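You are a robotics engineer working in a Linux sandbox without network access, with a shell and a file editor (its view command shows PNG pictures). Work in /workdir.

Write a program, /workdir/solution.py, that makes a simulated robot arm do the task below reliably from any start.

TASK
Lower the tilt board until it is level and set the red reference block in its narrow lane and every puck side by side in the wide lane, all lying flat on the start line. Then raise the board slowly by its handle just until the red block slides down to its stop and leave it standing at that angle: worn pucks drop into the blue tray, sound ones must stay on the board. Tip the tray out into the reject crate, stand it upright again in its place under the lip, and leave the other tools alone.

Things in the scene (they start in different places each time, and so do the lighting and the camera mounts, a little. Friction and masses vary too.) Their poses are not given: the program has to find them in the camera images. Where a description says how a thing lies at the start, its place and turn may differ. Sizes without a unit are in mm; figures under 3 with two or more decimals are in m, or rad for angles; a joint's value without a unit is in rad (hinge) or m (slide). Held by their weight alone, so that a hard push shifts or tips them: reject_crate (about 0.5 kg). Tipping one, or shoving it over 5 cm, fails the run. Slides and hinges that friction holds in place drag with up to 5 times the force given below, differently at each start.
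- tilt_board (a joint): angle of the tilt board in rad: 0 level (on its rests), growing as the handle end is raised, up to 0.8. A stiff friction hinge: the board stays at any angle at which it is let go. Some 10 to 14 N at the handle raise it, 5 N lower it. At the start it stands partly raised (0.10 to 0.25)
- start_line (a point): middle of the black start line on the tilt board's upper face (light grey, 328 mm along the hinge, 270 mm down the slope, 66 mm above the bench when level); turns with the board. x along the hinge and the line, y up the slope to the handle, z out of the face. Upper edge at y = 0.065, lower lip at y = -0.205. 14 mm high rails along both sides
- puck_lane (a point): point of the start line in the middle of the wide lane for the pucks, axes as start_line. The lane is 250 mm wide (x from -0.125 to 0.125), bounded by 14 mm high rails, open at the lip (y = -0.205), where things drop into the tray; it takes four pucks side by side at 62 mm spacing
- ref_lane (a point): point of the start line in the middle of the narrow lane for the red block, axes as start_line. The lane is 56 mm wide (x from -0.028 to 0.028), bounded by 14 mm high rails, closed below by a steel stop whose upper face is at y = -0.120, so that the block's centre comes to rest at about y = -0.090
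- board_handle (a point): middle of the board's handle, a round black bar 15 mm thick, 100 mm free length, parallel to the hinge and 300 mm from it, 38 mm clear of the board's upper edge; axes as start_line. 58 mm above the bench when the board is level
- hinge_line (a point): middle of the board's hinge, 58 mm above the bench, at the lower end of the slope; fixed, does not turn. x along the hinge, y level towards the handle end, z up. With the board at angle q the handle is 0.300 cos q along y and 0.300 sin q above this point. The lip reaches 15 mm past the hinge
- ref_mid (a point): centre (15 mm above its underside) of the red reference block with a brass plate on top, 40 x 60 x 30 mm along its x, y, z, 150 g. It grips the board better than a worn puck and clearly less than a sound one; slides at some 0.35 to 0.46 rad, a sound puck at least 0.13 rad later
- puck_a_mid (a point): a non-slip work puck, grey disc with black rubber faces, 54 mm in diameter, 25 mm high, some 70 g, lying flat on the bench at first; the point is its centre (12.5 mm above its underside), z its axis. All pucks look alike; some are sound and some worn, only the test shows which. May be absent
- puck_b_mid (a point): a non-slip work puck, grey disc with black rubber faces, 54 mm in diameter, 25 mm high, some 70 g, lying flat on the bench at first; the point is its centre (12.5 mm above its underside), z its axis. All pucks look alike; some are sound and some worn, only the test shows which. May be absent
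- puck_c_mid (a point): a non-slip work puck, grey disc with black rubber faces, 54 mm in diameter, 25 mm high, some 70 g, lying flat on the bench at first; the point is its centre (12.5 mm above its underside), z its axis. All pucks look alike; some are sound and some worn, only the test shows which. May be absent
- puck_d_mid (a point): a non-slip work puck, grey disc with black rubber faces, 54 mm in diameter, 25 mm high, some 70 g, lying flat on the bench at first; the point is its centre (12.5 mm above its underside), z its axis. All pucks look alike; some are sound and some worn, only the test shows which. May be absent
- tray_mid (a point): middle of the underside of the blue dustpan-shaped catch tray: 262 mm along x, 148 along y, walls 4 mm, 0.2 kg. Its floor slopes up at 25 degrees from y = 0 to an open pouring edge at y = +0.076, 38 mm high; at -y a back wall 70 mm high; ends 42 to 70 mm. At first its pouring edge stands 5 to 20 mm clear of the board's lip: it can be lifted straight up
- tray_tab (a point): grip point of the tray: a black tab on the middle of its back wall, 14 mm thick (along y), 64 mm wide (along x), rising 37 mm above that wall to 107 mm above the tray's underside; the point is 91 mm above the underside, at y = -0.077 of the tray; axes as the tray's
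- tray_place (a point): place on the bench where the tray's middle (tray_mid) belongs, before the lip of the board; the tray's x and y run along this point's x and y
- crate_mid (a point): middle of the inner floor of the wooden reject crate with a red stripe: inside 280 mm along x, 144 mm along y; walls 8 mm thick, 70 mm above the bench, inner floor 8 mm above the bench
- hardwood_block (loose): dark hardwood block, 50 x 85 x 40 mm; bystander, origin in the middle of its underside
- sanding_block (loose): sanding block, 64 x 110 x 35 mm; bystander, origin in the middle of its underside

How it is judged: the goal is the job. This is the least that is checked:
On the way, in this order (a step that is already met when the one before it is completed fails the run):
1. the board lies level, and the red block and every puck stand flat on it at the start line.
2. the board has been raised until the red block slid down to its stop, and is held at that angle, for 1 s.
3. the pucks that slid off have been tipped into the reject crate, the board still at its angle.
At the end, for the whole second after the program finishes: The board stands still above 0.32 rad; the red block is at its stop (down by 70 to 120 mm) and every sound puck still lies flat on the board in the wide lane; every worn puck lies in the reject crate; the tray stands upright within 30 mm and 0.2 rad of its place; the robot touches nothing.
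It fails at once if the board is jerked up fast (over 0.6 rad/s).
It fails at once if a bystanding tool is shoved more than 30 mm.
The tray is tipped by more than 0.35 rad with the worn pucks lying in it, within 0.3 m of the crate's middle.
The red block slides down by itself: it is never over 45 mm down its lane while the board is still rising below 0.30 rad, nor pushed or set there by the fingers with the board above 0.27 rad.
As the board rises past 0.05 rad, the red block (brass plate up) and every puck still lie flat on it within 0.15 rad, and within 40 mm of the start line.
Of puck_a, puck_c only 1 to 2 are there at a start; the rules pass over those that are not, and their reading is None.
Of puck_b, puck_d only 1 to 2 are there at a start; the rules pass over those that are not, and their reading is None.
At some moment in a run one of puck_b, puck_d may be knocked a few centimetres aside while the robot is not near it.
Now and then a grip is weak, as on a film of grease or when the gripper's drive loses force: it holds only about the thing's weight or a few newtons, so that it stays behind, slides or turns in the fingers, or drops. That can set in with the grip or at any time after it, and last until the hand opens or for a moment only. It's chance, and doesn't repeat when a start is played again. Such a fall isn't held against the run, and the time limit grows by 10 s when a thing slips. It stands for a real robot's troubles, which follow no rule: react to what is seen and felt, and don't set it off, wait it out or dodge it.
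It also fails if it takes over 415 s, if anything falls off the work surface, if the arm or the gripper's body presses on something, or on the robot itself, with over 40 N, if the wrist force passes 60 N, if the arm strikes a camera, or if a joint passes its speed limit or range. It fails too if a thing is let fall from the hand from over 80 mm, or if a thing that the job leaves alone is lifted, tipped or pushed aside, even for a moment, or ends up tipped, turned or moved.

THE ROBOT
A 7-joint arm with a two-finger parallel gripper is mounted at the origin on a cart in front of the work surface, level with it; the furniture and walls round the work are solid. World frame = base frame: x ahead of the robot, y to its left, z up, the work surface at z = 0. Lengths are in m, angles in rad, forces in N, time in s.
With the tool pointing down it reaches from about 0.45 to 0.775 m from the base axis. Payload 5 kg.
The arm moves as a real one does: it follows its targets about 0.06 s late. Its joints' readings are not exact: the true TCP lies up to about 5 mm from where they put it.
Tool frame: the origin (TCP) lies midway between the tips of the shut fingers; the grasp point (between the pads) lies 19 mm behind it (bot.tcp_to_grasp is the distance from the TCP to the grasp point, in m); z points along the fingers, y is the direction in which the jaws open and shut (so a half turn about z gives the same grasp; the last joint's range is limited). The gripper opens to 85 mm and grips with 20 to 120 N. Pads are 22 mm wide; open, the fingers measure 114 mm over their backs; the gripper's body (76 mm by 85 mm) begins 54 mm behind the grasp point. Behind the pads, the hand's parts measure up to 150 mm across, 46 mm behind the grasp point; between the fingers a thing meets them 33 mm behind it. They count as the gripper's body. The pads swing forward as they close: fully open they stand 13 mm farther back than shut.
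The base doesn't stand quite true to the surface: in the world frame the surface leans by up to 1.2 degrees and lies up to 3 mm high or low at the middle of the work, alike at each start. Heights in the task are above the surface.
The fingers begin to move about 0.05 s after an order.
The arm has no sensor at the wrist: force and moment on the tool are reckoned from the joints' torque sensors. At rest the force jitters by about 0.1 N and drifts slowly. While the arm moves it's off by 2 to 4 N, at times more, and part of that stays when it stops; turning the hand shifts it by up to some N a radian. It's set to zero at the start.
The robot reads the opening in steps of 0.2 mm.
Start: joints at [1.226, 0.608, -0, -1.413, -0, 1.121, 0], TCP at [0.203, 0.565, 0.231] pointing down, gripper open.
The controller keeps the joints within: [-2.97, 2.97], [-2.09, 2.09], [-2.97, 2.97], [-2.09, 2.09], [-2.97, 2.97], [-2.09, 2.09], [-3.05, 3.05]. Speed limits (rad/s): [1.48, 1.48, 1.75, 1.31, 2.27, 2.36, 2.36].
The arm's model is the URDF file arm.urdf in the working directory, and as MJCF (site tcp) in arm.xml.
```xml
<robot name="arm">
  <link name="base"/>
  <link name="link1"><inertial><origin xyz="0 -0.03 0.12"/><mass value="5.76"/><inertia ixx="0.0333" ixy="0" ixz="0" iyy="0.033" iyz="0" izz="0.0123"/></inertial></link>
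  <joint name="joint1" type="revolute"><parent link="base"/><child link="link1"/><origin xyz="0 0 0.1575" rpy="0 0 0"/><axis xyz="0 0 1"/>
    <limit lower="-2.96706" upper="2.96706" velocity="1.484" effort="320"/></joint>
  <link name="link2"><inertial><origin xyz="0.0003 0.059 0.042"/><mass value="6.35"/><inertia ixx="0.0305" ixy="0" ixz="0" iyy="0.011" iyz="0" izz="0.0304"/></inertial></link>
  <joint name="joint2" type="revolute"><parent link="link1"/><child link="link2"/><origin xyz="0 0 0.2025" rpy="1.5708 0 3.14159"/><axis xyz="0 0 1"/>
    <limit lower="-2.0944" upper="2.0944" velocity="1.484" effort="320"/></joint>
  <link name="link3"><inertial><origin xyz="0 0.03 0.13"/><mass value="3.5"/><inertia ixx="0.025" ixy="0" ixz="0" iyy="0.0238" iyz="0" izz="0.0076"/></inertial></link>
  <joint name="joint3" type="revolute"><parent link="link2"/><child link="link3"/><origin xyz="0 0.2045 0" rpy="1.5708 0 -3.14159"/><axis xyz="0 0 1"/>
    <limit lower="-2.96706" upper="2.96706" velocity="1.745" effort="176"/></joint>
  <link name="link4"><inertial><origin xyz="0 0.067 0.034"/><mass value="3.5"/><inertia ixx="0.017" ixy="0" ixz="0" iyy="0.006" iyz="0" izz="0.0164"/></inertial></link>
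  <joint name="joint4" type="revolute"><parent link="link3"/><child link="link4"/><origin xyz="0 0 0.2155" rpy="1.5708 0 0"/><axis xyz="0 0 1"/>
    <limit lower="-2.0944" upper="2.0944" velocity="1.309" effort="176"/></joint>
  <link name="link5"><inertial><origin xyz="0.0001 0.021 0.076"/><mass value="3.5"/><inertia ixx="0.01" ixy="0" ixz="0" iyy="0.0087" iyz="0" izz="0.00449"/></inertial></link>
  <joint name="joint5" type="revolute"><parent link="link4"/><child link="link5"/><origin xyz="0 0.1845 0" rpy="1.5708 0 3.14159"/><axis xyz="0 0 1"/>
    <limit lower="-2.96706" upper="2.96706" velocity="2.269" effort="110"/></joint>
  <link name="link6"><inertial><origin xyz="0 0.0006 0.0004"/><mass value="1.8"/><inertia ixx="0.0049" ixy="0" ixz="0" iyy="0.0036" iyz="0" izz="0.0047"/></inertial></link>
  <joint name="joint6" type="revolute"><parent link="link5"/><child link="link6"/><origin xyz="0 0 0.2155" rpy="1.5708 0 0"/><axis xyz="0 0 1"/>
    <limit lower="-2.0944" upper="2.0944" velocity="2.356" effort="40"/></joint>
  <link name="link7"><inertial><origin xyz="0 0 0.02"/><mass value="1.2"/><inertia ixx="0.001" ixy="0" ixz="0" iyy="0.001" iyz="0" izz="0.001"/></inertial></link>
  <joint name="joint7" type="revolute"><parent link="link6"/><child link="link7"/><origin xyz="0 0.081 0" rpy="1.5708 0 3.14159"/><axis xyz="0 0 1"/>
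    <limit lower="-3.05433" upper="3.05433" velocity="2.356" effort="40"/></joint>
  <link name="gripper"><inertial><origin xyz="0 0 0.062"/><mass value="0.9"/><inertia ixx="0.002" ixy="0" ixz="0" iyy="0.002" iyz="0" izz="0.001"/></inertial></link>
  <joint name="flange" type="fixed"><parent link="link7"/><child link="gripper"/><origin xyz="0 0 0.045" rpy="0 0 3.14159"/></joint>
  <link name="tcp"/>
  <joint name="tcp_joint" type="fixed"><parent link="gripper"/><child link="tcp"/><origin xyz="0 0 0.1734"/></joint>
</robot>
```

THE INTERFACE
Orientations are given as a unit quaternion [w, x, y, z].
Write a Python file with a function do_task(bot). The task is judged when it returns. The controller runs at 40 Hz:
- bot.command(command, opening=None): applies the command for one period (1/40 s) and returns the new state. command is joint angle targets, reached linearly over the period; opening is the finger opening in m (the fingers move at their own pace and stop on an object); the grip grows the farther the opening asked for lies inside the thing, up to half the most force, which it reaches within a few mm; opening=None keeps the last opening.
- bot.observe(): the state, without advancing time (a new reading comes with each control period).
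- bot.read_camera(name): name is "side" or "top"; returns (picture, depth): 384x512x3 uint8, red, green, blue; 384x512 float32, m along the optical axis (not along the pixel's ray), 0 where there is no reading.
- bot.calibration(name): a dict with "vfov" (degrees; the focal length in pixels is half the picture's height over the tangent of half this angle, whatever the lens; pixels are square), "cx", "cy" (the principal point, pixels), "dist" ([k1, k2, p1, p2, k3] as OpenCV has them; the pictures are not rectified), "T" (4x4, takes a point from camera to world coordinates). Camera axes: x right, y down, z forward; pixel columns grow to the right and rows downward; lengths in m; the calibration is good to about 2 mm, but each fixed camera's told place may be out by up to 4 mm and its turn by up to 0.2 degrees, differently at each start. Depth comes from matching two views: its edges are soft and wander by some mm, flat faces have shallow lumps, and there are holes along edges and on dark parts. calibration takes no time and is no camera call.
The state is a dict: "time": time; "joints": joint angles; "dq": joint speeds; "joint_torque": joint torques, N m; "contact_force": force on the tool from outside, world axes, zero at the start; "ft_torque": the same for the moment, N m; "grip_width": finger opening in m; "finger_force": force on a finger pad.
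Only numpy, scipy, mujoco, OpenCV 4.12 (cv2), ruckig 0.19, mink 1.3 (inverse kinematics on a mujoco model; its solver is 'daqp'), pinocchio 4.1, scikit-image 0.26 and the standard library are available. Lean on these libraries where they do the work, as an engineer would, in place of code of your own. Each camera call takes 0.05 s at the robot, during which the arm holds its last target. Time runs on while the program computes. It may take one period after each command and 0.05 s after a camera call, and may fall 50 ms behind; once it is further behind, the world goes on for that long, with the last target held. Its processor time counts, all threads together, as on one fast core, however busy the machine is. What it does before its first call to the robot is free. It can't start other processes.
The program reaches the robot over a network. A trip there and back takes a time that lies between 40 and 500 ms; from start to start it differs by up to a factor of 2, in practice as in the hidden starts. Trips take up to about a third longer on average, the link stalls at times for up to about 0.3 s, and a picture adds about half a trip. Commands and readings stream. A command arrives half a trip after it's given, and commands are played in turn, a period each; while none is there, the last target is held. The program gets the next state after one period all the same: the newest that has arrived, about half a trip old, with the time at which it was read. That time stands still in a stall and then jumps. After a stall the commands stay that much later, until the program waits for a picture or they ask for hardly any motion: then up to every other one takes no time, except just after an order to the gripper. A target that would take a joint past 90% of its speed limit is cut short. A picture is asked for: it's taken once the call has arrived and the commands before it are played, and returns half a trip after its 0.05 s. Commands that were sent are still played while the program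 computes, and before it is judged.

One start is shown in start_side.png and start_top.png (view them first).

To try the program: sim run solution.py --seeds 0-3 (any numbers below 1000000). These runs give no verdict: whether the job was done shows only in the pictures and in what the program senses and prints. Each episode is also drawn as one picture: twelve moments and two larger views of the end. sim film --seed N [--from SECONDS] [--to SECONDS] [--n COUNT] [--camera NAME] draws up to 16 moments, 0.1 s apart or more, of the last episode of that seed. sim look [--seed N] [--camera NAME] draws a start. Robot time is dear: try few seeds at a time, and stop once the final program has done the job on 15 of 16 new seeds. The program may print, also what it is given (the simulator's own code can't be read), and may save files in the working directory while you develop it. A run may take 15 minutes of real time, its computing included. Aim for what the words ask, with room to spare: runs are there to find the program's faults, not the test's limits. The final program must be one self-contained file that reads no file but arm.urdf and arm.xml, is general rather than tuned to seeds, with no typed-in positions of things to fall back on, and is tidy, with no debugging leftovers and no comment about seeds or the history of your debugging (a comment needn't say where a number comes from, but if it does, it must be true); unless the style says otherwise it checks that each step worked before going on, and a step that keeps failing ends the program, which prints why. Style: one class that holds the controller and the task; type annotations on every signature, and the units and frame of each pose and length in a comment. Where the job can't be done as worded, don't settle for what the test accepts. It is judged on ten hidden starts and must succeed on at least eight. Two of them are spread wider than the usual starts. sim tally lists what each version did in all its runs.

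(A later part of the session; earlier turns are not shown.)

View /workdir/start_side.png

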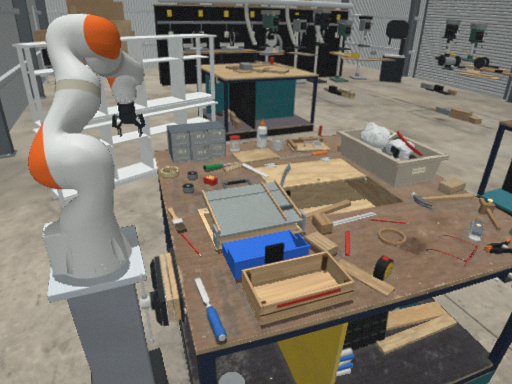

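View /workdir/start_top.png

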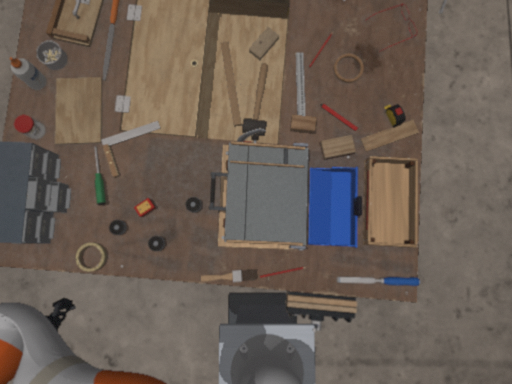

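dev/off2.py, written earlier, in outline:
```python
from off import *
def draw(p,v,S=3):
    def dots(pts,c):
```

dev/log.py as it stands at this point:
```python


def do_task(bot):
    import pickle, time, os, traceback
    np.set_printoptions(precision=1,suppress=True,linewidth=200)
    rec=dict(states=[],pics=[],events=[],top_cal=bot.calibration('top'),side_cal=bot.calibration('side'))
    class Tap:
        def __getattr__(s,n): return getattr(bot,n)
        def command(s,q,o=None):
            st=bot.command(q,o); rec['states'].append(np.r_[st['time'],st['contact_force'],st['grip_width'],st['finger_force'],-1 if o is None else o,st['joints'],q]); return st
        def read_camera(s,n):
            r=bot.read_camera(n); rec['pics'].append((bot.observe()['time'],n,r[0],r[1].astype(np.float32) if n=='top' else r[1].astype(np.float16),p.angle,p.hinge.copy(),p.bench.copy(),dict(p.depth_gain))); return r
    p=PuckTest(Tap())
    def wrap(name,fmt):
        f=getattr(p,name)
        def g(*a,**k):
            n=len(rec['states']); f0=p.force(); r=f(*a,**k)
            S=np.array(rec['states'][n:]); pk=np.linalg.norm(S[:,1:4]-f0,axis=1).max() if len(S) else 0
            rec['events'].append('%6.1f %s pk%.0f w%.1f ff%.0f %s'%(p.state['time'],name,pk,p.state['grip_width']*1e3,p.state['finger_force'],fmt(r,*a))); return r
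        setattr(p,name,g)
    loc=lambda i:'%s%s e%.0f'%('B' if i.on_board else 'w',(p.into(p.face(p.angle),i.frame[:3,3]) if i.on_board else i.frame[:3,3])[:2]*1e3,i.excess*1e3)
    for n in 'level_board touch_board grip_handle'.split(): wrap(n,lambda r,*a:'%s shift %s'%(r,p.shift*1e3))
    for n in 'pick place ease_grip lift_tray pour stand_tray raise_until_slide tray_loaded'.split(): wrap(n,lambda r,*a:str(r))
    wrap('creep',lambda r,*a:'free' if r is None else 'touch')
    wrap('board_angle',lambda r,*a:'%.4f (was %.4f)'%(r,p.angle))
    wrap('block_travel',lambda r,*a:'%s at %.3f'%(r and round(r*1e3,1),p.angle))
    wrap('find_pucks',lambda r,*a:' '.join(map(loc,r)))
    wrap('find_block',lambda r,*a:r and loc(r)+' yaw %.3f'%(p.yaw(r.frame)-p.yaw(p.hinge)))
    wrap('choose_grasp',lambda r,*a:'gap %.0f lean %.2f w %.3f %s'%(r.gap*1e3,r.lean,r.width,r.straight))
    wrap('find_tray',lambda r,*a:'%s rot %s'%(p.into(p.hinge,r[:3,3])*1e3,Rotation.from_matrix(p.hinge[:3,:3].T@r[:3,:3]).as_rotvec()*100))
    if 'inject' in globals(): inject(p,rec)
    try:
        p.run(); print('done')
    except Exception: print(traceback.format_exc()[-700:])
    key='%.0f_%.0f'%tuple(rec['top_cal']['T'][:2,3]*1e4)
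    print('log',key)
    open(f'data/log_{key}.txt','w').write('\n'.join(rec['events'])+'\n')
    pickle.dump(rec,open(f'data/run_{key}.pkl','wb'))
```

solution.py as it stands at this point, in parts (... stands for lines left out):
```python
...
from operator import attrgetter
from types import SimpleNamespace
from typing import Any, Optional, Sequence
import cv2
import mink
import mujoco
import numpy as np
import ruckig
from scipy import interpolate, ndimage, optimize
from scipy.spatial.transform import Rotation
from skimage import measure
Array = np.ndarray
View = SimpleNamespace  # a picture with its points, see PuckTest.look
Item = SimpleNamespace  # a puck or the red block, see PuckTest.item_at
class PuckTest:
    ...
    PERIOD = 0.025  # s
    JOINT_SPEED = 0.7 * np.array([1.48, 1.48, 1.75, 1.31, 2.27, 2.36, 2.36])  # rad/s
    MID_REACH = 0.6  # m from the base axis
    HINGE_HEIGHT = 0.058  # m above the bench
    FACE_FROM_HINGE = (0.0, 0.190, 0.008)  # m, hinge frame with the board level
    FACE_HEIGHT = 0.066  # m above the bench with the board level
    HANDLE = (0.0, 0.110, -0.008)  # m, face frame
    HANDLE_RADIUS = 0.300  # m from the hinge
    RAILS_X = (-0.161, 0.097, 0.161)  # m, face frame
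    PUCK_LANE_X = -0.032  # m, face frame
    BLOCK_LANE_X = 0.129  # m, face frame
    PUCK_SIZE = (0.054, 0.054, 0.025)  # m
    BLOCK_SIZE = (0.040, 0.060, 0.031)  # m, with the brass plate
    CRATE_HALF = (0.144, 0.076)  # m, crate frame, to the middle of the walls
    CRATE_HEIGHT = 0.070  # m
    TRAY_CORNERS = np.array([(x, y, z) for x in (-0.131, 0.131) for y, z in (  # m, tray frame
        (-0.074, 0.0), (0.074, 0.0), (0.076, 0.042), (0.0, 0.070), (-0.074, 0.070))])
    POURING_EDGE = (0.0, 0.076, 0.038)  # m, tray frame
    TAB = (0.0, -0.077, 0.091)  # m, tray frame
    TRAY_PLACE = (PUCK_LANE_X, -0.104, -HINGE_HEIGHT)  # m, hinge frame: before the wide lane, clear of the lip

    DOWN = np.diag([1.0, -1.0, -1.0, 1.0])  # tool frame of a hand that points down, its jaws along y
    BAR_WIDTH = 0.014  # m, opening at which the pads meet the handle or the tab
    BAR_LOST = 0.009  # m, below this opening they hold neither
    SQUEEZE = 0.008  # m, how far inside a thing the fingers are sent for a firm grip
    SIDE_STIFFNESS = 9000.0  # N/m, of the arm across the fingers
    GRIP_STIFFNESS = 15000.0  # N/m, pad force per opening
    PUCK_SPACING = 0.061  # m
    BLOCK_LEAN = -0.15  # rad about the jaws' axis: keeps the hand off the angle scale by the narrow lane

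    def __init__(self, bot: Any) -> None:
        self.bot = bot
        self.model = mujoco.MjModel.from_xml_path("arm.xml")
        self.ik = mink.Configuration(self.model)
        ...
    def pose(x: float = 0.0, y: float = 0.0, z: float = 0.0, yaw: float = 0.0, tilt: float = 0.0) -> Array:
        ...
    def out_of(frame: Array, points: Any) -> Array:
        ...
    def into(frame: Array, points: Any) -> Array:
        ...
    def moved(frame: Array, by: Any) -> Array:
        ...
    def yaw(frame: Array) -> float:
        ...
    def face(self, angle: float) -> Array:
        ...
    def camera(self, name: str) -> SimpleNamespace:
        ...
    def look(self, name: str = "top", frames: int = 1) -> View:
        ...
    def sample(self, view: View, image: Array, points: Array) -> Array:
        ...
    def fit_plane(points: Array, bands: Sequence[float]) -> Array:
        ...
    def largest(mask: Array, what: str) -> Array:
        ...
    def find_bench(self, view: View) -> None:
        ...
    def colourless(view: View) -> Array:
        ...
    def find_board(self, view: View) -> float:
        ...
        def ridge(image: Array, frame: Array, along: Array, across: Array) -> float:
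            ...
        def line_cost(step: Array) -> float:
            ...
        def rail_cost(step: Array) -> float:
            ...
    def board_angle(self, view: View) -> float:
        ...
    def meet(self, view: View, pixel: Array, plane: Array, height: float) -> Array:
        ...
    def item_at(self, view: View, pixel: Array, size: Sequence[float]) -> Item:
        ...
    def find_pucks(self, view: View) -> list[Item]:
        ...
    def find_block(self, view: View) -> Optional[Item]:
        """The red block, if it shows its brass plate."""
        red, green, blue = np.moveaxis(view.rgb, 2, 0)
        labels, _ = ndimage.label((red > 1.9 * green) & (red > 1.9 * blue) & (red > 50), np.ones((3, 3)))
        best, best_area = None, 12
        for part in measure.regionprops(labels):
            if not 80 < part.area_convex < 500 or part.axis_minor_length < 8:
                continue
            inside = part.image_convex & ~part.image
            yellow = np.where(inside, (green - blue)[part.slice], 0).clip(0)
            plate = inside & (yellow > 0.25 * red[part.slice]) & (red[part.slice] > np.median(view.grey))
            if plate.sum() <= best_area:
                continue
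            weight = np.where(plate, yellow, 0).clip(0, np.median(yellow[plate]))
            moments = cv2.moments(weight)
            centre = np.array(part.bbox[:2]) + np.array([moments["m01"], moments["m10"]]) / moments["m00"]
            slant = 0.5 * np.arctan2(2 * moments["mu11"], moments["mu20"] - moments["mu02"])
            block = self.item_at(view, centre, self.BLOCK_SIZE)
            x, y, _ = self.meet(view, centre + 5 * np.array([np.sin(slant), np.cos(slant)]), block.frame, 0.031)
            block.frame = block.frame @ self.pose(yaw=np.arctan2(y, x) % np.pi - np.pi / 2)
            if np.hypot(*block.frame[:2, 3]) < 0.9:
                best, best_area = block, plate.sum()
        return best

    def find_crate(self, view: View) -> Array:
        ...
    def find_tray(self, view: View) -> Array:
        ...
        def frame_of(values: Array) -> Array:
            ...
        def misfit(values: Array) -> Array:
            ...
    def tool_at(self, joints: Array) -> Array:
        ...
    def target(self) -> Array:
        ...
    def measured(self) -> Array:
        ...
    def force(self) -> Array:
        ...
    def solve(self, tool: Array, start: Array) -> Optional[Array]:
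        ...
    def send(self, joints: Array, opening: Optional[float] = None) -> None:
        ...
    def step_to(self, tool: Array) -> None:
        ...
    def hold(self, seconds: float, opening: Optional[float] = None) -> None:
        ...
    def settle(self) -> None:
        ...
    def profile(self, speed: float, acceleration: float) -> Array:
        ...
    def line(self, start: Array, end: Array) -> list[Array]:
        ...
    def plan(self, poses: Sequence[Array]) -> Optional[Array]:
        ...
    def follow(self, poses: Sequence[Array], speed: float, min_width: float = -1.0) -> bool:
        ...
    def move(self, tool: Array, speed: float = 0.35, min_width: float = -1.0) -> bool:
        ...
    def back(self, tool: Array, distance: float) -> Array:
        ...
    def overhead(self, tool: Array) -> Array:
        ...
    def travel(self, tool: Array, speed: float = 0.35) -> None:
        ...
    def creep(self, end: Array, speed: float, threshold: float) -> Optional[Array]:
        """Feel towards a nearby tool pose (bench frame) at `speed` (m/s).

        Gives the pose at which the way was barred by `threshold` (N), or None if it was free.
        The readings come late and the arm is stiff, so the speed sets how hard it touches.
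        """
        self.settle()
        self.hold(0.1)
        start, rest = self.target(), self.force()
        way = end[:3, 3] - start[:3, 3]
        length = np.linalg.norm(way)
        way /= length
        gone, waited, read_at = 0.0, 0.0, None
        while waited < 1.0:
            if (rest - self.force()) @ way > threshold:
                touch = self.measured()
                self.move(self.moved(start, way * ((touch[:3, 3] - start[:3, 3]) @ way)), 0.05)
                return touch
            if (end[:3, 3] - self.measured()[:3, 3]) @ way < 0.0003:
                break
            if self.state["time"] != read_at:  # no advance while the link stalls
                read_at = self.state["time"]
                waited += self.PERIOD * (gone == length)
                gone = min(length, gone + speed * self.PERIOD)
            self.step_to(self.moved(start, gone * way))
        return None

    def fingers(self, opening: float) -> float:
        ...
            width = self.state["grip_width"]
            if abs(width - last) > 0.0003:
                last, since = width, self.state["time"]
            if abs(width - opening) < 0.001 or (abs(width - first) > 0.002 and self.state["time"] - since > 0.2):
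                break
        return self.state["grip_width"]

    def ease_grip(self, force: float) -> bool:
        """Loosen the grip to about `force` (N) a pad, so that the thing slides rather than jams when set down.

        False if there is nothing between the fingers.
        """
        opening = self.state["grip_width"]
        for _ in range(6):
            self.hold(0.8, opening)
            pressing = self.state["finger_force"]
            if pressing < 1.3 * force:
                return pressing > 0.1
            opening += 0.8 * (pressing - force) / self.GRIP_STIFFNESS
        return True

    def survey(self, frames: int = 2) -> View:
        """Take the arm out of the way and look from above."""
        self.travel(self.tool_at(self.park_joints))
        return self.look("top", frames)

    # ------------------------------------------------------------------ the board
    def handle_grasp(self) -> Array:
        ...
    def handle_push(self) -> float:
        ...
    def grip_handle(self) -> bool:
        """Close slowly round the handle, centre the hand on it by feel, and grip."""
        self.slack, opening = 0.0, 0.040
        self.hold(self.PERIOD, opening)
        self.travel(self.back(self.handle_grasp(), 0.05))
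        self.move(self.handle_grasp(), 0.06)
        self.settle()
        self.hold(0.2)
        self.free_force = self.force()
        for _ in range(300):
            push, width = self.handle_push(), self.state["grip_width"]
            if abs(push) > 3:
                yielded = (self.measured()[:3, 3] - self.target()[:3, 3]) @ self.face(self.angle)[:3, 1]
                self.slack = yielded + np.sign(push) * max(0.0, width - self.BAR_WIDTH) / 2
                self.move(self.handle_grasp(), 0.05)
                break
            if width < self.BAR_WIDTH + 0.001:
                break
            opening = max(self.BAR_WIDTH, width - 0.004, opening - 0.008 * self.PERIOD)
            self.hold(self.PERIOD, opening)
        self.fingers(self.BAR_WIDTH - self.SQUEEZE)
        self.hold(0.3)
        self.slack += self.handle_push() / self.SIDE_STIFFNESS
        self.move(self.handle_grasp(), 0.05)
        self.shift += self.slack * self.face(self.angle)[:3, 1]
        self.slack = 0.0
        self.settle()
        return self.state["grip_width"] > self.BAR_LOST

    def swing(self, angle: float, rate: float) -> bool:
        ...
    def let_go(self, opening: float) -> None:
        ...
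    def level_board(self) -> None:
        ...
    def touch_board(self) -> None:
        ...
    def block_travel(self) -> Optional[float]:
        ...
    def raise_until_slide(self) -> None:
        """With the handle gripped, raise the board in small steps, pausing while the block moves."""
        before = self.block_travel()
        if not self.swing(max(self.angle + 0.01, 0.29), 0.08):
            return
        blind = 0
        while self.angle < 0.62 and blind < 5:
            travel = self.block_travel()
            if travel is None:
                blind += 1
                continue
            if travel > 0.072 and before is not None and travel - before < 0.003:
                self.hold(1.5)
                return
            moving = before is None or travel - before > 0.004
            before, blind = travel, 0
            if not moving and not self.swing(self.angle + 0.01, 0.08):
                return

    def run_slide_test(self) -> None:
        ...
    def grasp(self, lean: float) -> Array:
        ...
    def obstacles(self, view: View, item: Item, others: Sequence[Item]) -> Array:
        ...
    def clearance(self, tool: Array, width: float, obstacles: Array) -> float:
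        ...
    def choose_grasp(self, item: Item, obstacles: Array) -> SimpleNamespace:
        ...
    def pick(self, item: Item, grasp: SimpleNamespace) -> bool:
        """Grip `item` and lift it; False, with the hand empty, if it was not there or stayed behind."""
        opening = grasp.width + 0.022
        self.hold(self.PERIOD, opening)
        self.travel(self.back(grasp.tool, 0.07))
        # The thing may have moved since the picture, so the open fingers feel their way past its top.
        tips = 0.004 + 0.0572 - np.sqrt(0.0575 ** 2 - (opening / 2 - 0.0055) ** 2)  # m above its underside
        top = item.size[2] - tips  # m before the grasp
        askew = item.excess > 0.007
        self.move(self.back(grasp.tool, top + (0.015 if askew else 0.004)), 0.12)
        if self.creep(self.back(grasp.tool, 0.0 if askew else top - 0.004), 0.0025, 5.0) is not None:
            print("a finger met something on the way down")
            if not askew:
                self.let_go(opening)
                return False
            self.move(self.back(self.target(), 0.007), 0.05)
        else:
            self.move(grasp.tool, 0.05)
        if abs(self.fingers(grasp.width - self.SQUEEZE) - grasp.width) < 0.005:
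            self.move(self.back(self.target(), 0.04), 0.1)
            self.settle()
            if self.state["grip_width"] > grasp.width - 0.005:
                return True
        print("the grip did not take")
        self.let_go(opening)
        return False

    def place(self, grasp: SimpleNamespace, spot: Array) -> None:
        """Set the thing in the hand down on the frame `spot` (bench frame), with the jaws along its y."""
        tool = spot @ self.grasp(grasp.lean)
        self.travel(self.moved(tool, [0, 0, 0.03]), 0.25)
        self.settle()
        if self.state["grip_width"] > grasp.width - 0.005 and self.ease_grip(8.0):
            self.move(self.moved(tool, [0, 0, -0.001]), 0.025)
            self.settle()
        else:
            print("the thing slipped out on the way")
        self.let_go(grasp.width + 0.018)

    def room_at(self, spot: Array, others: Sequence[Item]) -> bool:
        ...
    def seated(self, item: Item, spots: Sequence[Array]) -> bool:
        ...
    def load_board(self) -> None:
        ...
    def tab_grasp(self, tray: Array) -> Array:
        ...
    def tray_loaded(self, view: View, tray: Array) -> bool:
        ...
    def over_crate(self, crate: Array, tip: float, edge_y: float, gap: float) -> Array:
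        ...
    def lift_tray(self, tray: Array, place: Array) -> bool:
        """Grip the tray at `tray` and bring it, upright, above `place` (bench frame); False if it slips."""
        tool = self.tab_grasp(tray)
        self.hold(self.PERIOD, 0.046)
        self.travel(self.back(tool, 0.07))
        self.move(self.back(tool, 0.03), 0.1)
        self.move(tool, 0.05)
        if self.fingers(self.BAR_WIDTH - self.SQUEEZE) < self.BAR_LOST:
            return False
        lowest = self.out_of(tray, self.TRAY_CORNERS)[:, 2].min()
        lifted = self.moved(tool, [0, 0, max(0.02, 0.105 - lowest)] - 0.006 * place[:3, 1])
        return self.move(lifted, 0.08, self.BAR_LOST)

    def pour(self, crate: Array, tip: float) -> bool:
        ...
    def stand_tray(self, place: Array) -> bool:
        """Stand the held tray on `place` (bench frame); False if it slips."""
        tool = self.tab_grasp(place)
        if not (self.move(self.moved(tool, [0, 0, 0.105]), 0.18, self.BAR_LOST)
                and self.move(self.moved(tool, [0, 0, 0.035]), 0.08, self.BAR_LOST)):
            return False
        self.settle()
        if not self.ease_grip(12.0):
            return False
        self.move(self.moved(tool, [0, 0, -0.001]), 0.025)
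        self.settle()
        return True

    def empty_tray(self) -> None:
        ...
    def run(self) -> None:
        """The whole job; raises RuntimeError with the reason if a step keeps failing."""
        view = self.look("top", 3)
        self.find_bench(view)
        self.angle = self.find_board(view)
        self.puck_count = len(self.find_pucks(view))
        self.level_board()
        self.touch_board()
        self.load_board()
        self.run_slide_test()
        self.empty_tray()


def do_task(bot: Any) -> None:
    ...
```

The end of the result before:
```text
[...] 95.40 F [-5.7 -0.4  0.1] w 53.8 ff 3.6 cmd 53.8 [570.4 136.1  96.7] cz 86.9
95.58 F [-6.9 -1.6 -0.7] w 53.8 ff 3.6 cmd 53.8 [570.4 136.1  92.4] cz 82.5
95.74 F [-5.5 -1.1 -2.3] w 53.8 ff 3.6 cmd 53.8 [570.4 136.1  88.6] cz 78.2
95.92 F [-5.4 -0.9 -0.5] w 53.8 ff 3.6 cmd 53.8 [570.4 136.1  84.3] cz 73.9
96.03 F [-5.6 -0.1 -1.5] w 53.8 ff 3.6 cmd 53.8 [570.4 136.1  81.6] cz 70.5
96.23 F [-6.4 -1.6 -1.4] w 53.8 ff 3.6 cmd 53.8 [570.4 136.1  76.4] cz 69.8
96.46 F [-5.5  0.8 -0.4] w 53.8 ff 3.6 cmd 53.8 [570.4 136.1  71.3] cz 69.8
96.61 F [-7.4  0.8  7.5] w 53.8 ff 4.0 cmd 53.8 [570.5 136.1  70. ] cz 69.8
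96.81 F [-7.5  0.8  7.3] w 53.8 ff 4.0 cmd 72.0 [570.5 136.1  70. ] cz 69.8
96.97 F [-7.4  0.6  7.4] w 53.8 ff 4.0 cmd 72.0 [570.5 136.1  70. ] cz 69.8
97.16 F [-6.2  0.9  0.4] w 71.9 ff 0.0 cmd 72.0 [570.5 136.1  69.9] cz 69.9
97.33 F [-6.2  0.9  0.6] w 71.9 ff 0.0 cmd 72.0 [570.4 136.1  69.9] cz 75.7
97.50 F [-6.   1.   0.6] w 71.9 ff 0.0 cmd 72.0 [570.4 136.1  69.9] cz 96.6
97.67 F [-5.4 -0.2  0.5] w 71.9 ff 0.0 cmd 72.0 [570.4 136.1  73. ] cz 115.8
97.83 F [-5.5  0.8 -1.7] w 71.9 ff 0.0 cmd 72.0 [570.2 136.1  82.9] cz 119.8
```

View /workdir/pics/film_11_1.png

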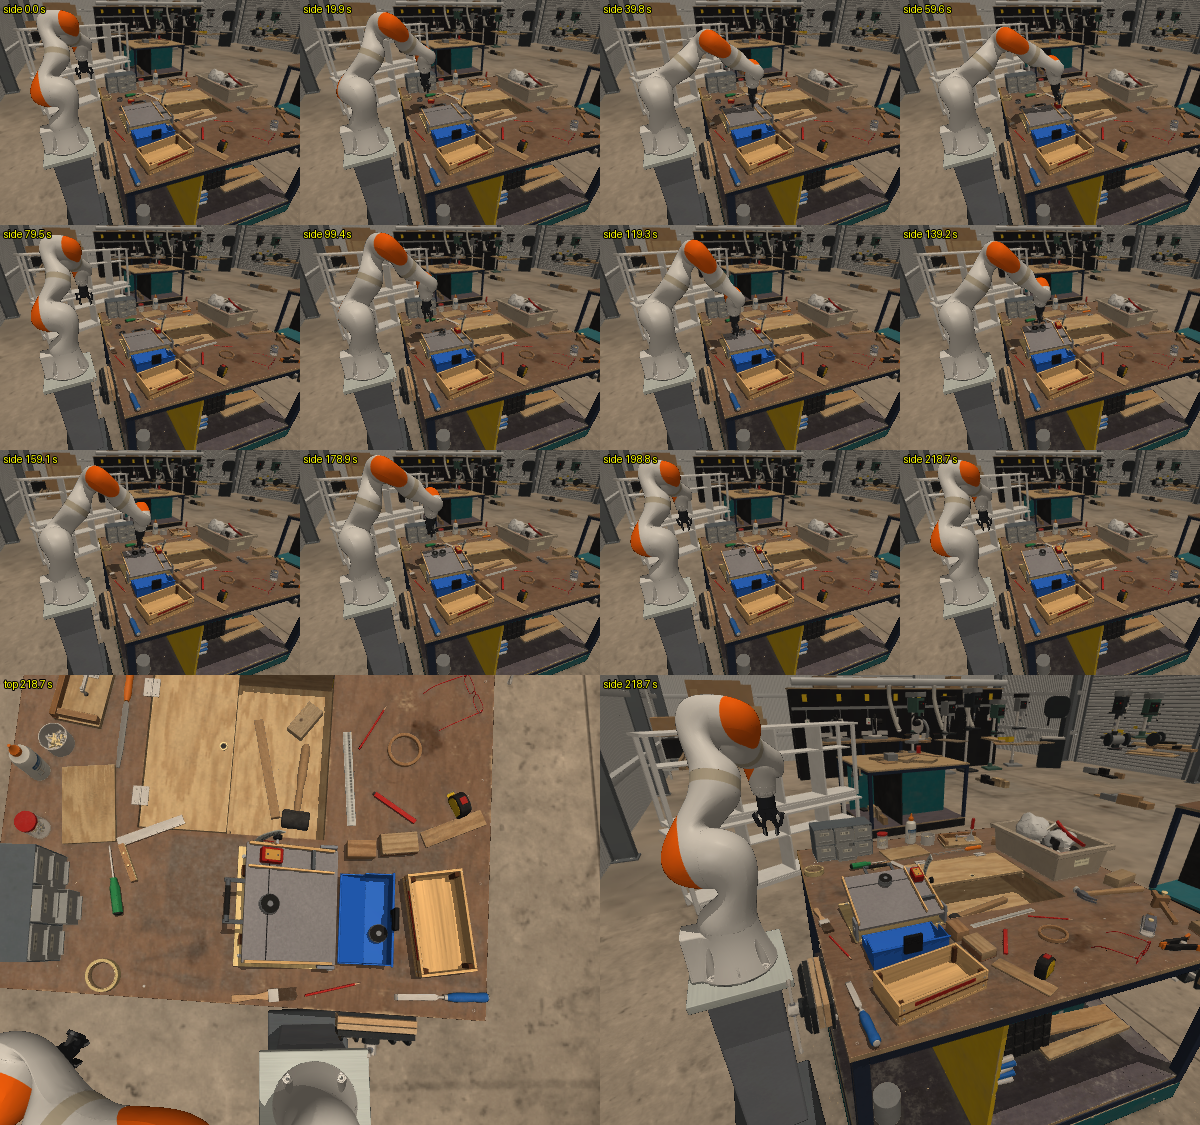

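```bash
cd /workdir; python3 - <<'E'
s=open('solution.py').read()
a=s.index("            inside = part.image_convex & ~part.image"); b=s.index("            moments = cv2.moments(weight)")
s=s[:a]+'''            inside = ndimage.binary_erosion(part.image_convex)
            yellow = (green - blue)[part.slice]
            plate = inside & ~part.image & (yellow > 0.25 * red[part.slice])
            if plate.sum() <= best_area:
                continue
            weight = inside * (yellow / np.median(yellow[plate]) - 0.2).clip(0, 0.6)
'''+s[b:]
s=s.replace("            if np.hypot(*block.frame[:2, 3]) < 0.9:\n","            if np.hypot(*block.frame[:2, 3]) < 0.9 and -0.02 < block.excess < 0.045:\n")
a=s.index("    def ease_grip"); b=s.index("    def survey")
s=s[:a]+'''    def grip(self, width: float) -> bool:
        """Close firmly on a thing `width` (m) wide, anew if the grip feels weak; False if it is not there."""
        for last_try in (False, False, True):
            if abs(self.fingers(width - self.SQUEEZE) - width) > 0.005:
                return False
            self.hold(0.2)
            if self.state["finger_force"] > 35 or last_try:
                break
            print(f"the grip feels weak ({self.state['finger_force']:.0f} N)")
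            self.fingers(width + 0.008)
        return True

    def ease_grip(self, width: float, force: float) -> bool:
        """Loosen the grip on a thing `width` (m) wide to about `force` (N) a pad, so that it slides
        rather than jams if it lands early. False if there is nothing between the fingers."""
        opening, pressing = self.state["grip_width"], self.state["finger_force"]
        stiffness = np.clip(pressing / max(width - opening, 1e-4), 25e3, 60e3)  # N/m
        for _ in range(6):
            if pressing < 1.4 * force:
                break
            opening += (pressing - force) / stiffness
            self.hold(0.9, opening)
            pressing = self.state["finger_force"]
        return self.state["grip_width"] > width - 0.005

'''+s[b:]
s=s.replace("    GRIP_STIFFNESS = 15000.0  # N/m, pad force per opening\n","")
s=s.replace("if self.state[\"grip_width\"] > grasp.width - 0.005 and self.ease_grip(8.0):","if self.ease_grip(grasp.width, 11.0):")
s=s.replace("if not self.ease_grip(12.0):","if not self.ease_grip(self.BAR_WIDTH, 13.0):")
s=s.replace("if abs(self.fingers(grasp.width - self.SQUEEZE) - grasp.width) < 0.005:","if self.grip(grasp.width):")
s=s.replace("if self.fingers(self.BAR_WIDTH - self.SQUEEZE) < self.BAR_LOST:","if not self.grip(self.BAR_WIDTH):")
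s=s.replace('''        self.fingers(self.BAR_WIDTH - self.SQUEEZE)
        self.hold(0.3)
''','''        if not self.grip(self.BAR_WIDTH):
            return False
''').replace('''        self.settle()
        return self.state["grip_width"] > self.BAR_LOST

    def swing''','''        self.settle()
        return True

    def swing''')
s=s.replace("self.swing(max(self.angle + 0.01, 0.29), 0.08)","self.swing(max(self.angle + 0.01, 0.32), 0.08)").replace("not self.swing(self.angle + 0.01, 0.08)","not self.swing(self.angle + 0.0125, 0.08)")
s=s.replace("def survey(self, frames: int = 2)","def survey(self, frames: int = 1)").replace('self.look("top", 3)','self.look("top", 2)')
open('solution.py','w').write(s)
s=open('dev/log.py').read()
s=s.replace("r=bot.read_camera(n);","t0=time.time();r=bot.read_camera(n);rec.setdefault('wall',[]).append(time.time()-t0);")
s=s.replace("    try:\n        p.run()","    T0=time.time()\n    try:\n        p.run()").replace("print('log',key)","print('log',key,'wall %.0f, pictures %d in %.0f'%(time.time()-T0,len(rec['wall']),sum(rec['wall'])))")
s=s.replace("'pick place ease_grip","'grip pick place ease_grip")
open('dev/log.py','w').write(s)
E
cat > dev/rep.py <<'E'
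from off2 import *
def views(key):
    r=pickle.load(open(f'data/run_{key}.pkl','rb'))
    p=PuckTest(Fake(r))
    for t,n,im,d,a,h,b,g in r['pics']:
        p.angle,p.hinge,p.bench,p.depth_gain=a,h,b,g
        r[n]=[(im,d.astype(np.float32))]
        yield t,n,p,p.look(n)
if __name__=='__main__':
  for t,n,p,v in views(sys.argv[1]):
    if t<3: continue
    b=p.find_block(v)
    print('%.1f'%t,n,round(p.angle,3),b and (p.into(p.face(p.angle),b.frame[:3,3])*1e3,round(b.excess,3),round(p.yaw(b.frame)-p.yaw(p.hinge),3)))
E
python3 dev/rep.py 4286_357
```

```text
21.5 top 0.012 (array([-15.684, 297.631, -71.856]), -0.005, 1.159)
22.0 top 0.012 (array([-15.623, 297.628, -71.856]), -0.002, 1.159)
44.0 top 0.0 (array([-15.617, 298.394, -66.   ]), -0.001, 1.166)
44.6 top 0.0 (array([-15.677, 298.359, -66.   ]), -0.003, 1.16)
64.1 top 0.0 (array([128.874,  -1.126,   0.   ]), -0.002, 0.022)
64.6 top 0.0 (array([128.919,  -1.198,   0.   ]), -0.001, 0.017)
78.9 top 0.0 (array([128.89 ,  -1.145,   0.   ]), -0.001, 0.011)
79.4 top 0.0 (array([128.891,  -1.06 ,   0.   ]), -0.003, 0.02)
101.1 top 0.0 (array([128.891,  -1.19 ,   0.   ]), -0.001, 0.015)
101.6 top 0.0 (array([128.866,  -1.154,   0.   ]), -0.001, 0.02)
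122.9 top 0.0 (array([128.88 ,  -1.127,   0.   ]), -0.001, 0.017)
123.4 top 0.0 (array([128.879,  -1.184,   0.   ]), -0.002, 0.021)
133.2 side 0.0 None
137.9 side 0.29 (array([128.163, -14.194,  -0.   ]), -0.003, 0.497)
138.4 side 0.29 (array([128.338, -14.586,  -0.   ]), -0.002, 0.504)
138.8 side 0.29 (array([128.172, -14.226,  -0.   ]), -0.001, 0.503)
139.5 side 0.29 (array([128.213, -14.438,   0.   ]), -0.001, 0.511)
140.1 side 0.29 (array([128.173, -14.292,  -0.   ]), -0.0, 0.514)
144.6 top 0.29 (array([128.718,  -0.607,  -0.   ]), -0.001, -0.063)
145.2 top 0.29 (array([128.68 ,  -0.631,   0.   ]), -0.001, -0.056)
154.9 side 0.291 (array([128.14 , -14.601,  -0.   ]), 0.0, 0.498)
155.9 side 0.301 (array([128.646, -16.366,  -0.   ]), -0.001, 0.615)
156.3 side 0.301 (array([128.658, -16.419,   0.   ]), -0.0, 0.625)
156.9 side 0.301 (array([128.722, -16.465,  -0.   ]), -0.003, 0.621)
157.4 side 0.301 (array([128.773, -16.447,   0.   ]), 0.001, 0.611)
157.8 side 0.301 (array([128.769, -16.538,  -0.   ]), 0.0, 0.614)
162.6 top 0.301 (array([128.64 ,  -0.502,  -0.   ]), -0.001, -0.056)
163.1 top 0.301 (array([128.603,  -0.53 ,   0.   ]), 0.001, -0.058)
172.8 side 0.297 (array([129.006, -15.813,   0.   ]), -0.0, 0.609)
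173.8 side 0.307 (array([128.534, -16.733,   0.   ]), -0.003, 0.614)
174.3 side 0.307 (array([128.611, -16.796,   0.   ]), -0.003, 0.61)
174.8 side 0.307 (array([128.492, -16.774,  -0.   ]), -0.0, 0.609)
175.4 side 0.307 (array([128.492, -16.687,   0.   ]), -0.001, 0.604)
176.0 side 0.307 (array([128.64 , -16.599,   0.   ]), -0.001, 0.618)
180.6 top 0.307 (array([128.71,  -0.79,   0.  ]), 0.0, -0.078)
181.1 top 0.307 (array([128.707,  -0.837,   0.   ]), -0.001, -0.072)
190.8 side 0.306 (array([128.825, -16.615,   0.   ]), -0.001, 0.611)
191.8 side 0.316 (array([129.201, -16.278,  -0.   ]), 0.0, 0.599)
192.3 side 0.316 (array([129.318, -16.358,  -0.   ]), -0.001, 0.598)
192.9 side 0.316 (array([129.259, -16.369,  -0.   ]), -0.001, 0.599)
193.4 side 0.316 (array([129.284, -16.269,  -0.   ]), -0.0, 0.593)
194.0 side 0.316 (array([129.155, -16.36 ,  -0.   ]), 0.0, 0.598)
198.4 top 0.316 (array([128.68,  -0.65,  -0.  ]), -0.001, -0.067)
199.0 top 0.316 (array([128.665,  -0.603,   0.   ]), -0.002, -0.063)
209.0 side 0.314 (array([129.231, -16.081,   0.   ]), -0.0, 0.587)
209.9 side 0.324 (array([129.478, -15.587,   0.   ]), -0.002, 0.629)
210.4 side 0.324 (array([129.443, -15.348,  -0.   ]), -0.001, 0.629)
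211.0 side 0.324 (array([129.462, -15.364,  -0.   ]), -0.001, 0.629)
211.5 side 0.324 (array([129.473, -15.348,   0.   ]), -0.0, 0.624)
211.9 side 0.324 (array([129.511, -15.345,   0.   ]), -0.002, 0.627)
216.7 top 0.324 (array([128.54 ,  -0.448,   0.   ]), -0.001, -0.07)
217.2 top 0.324 (array([128.581,  -0.446,  -0.   ]), -0.001, -0.07)
```

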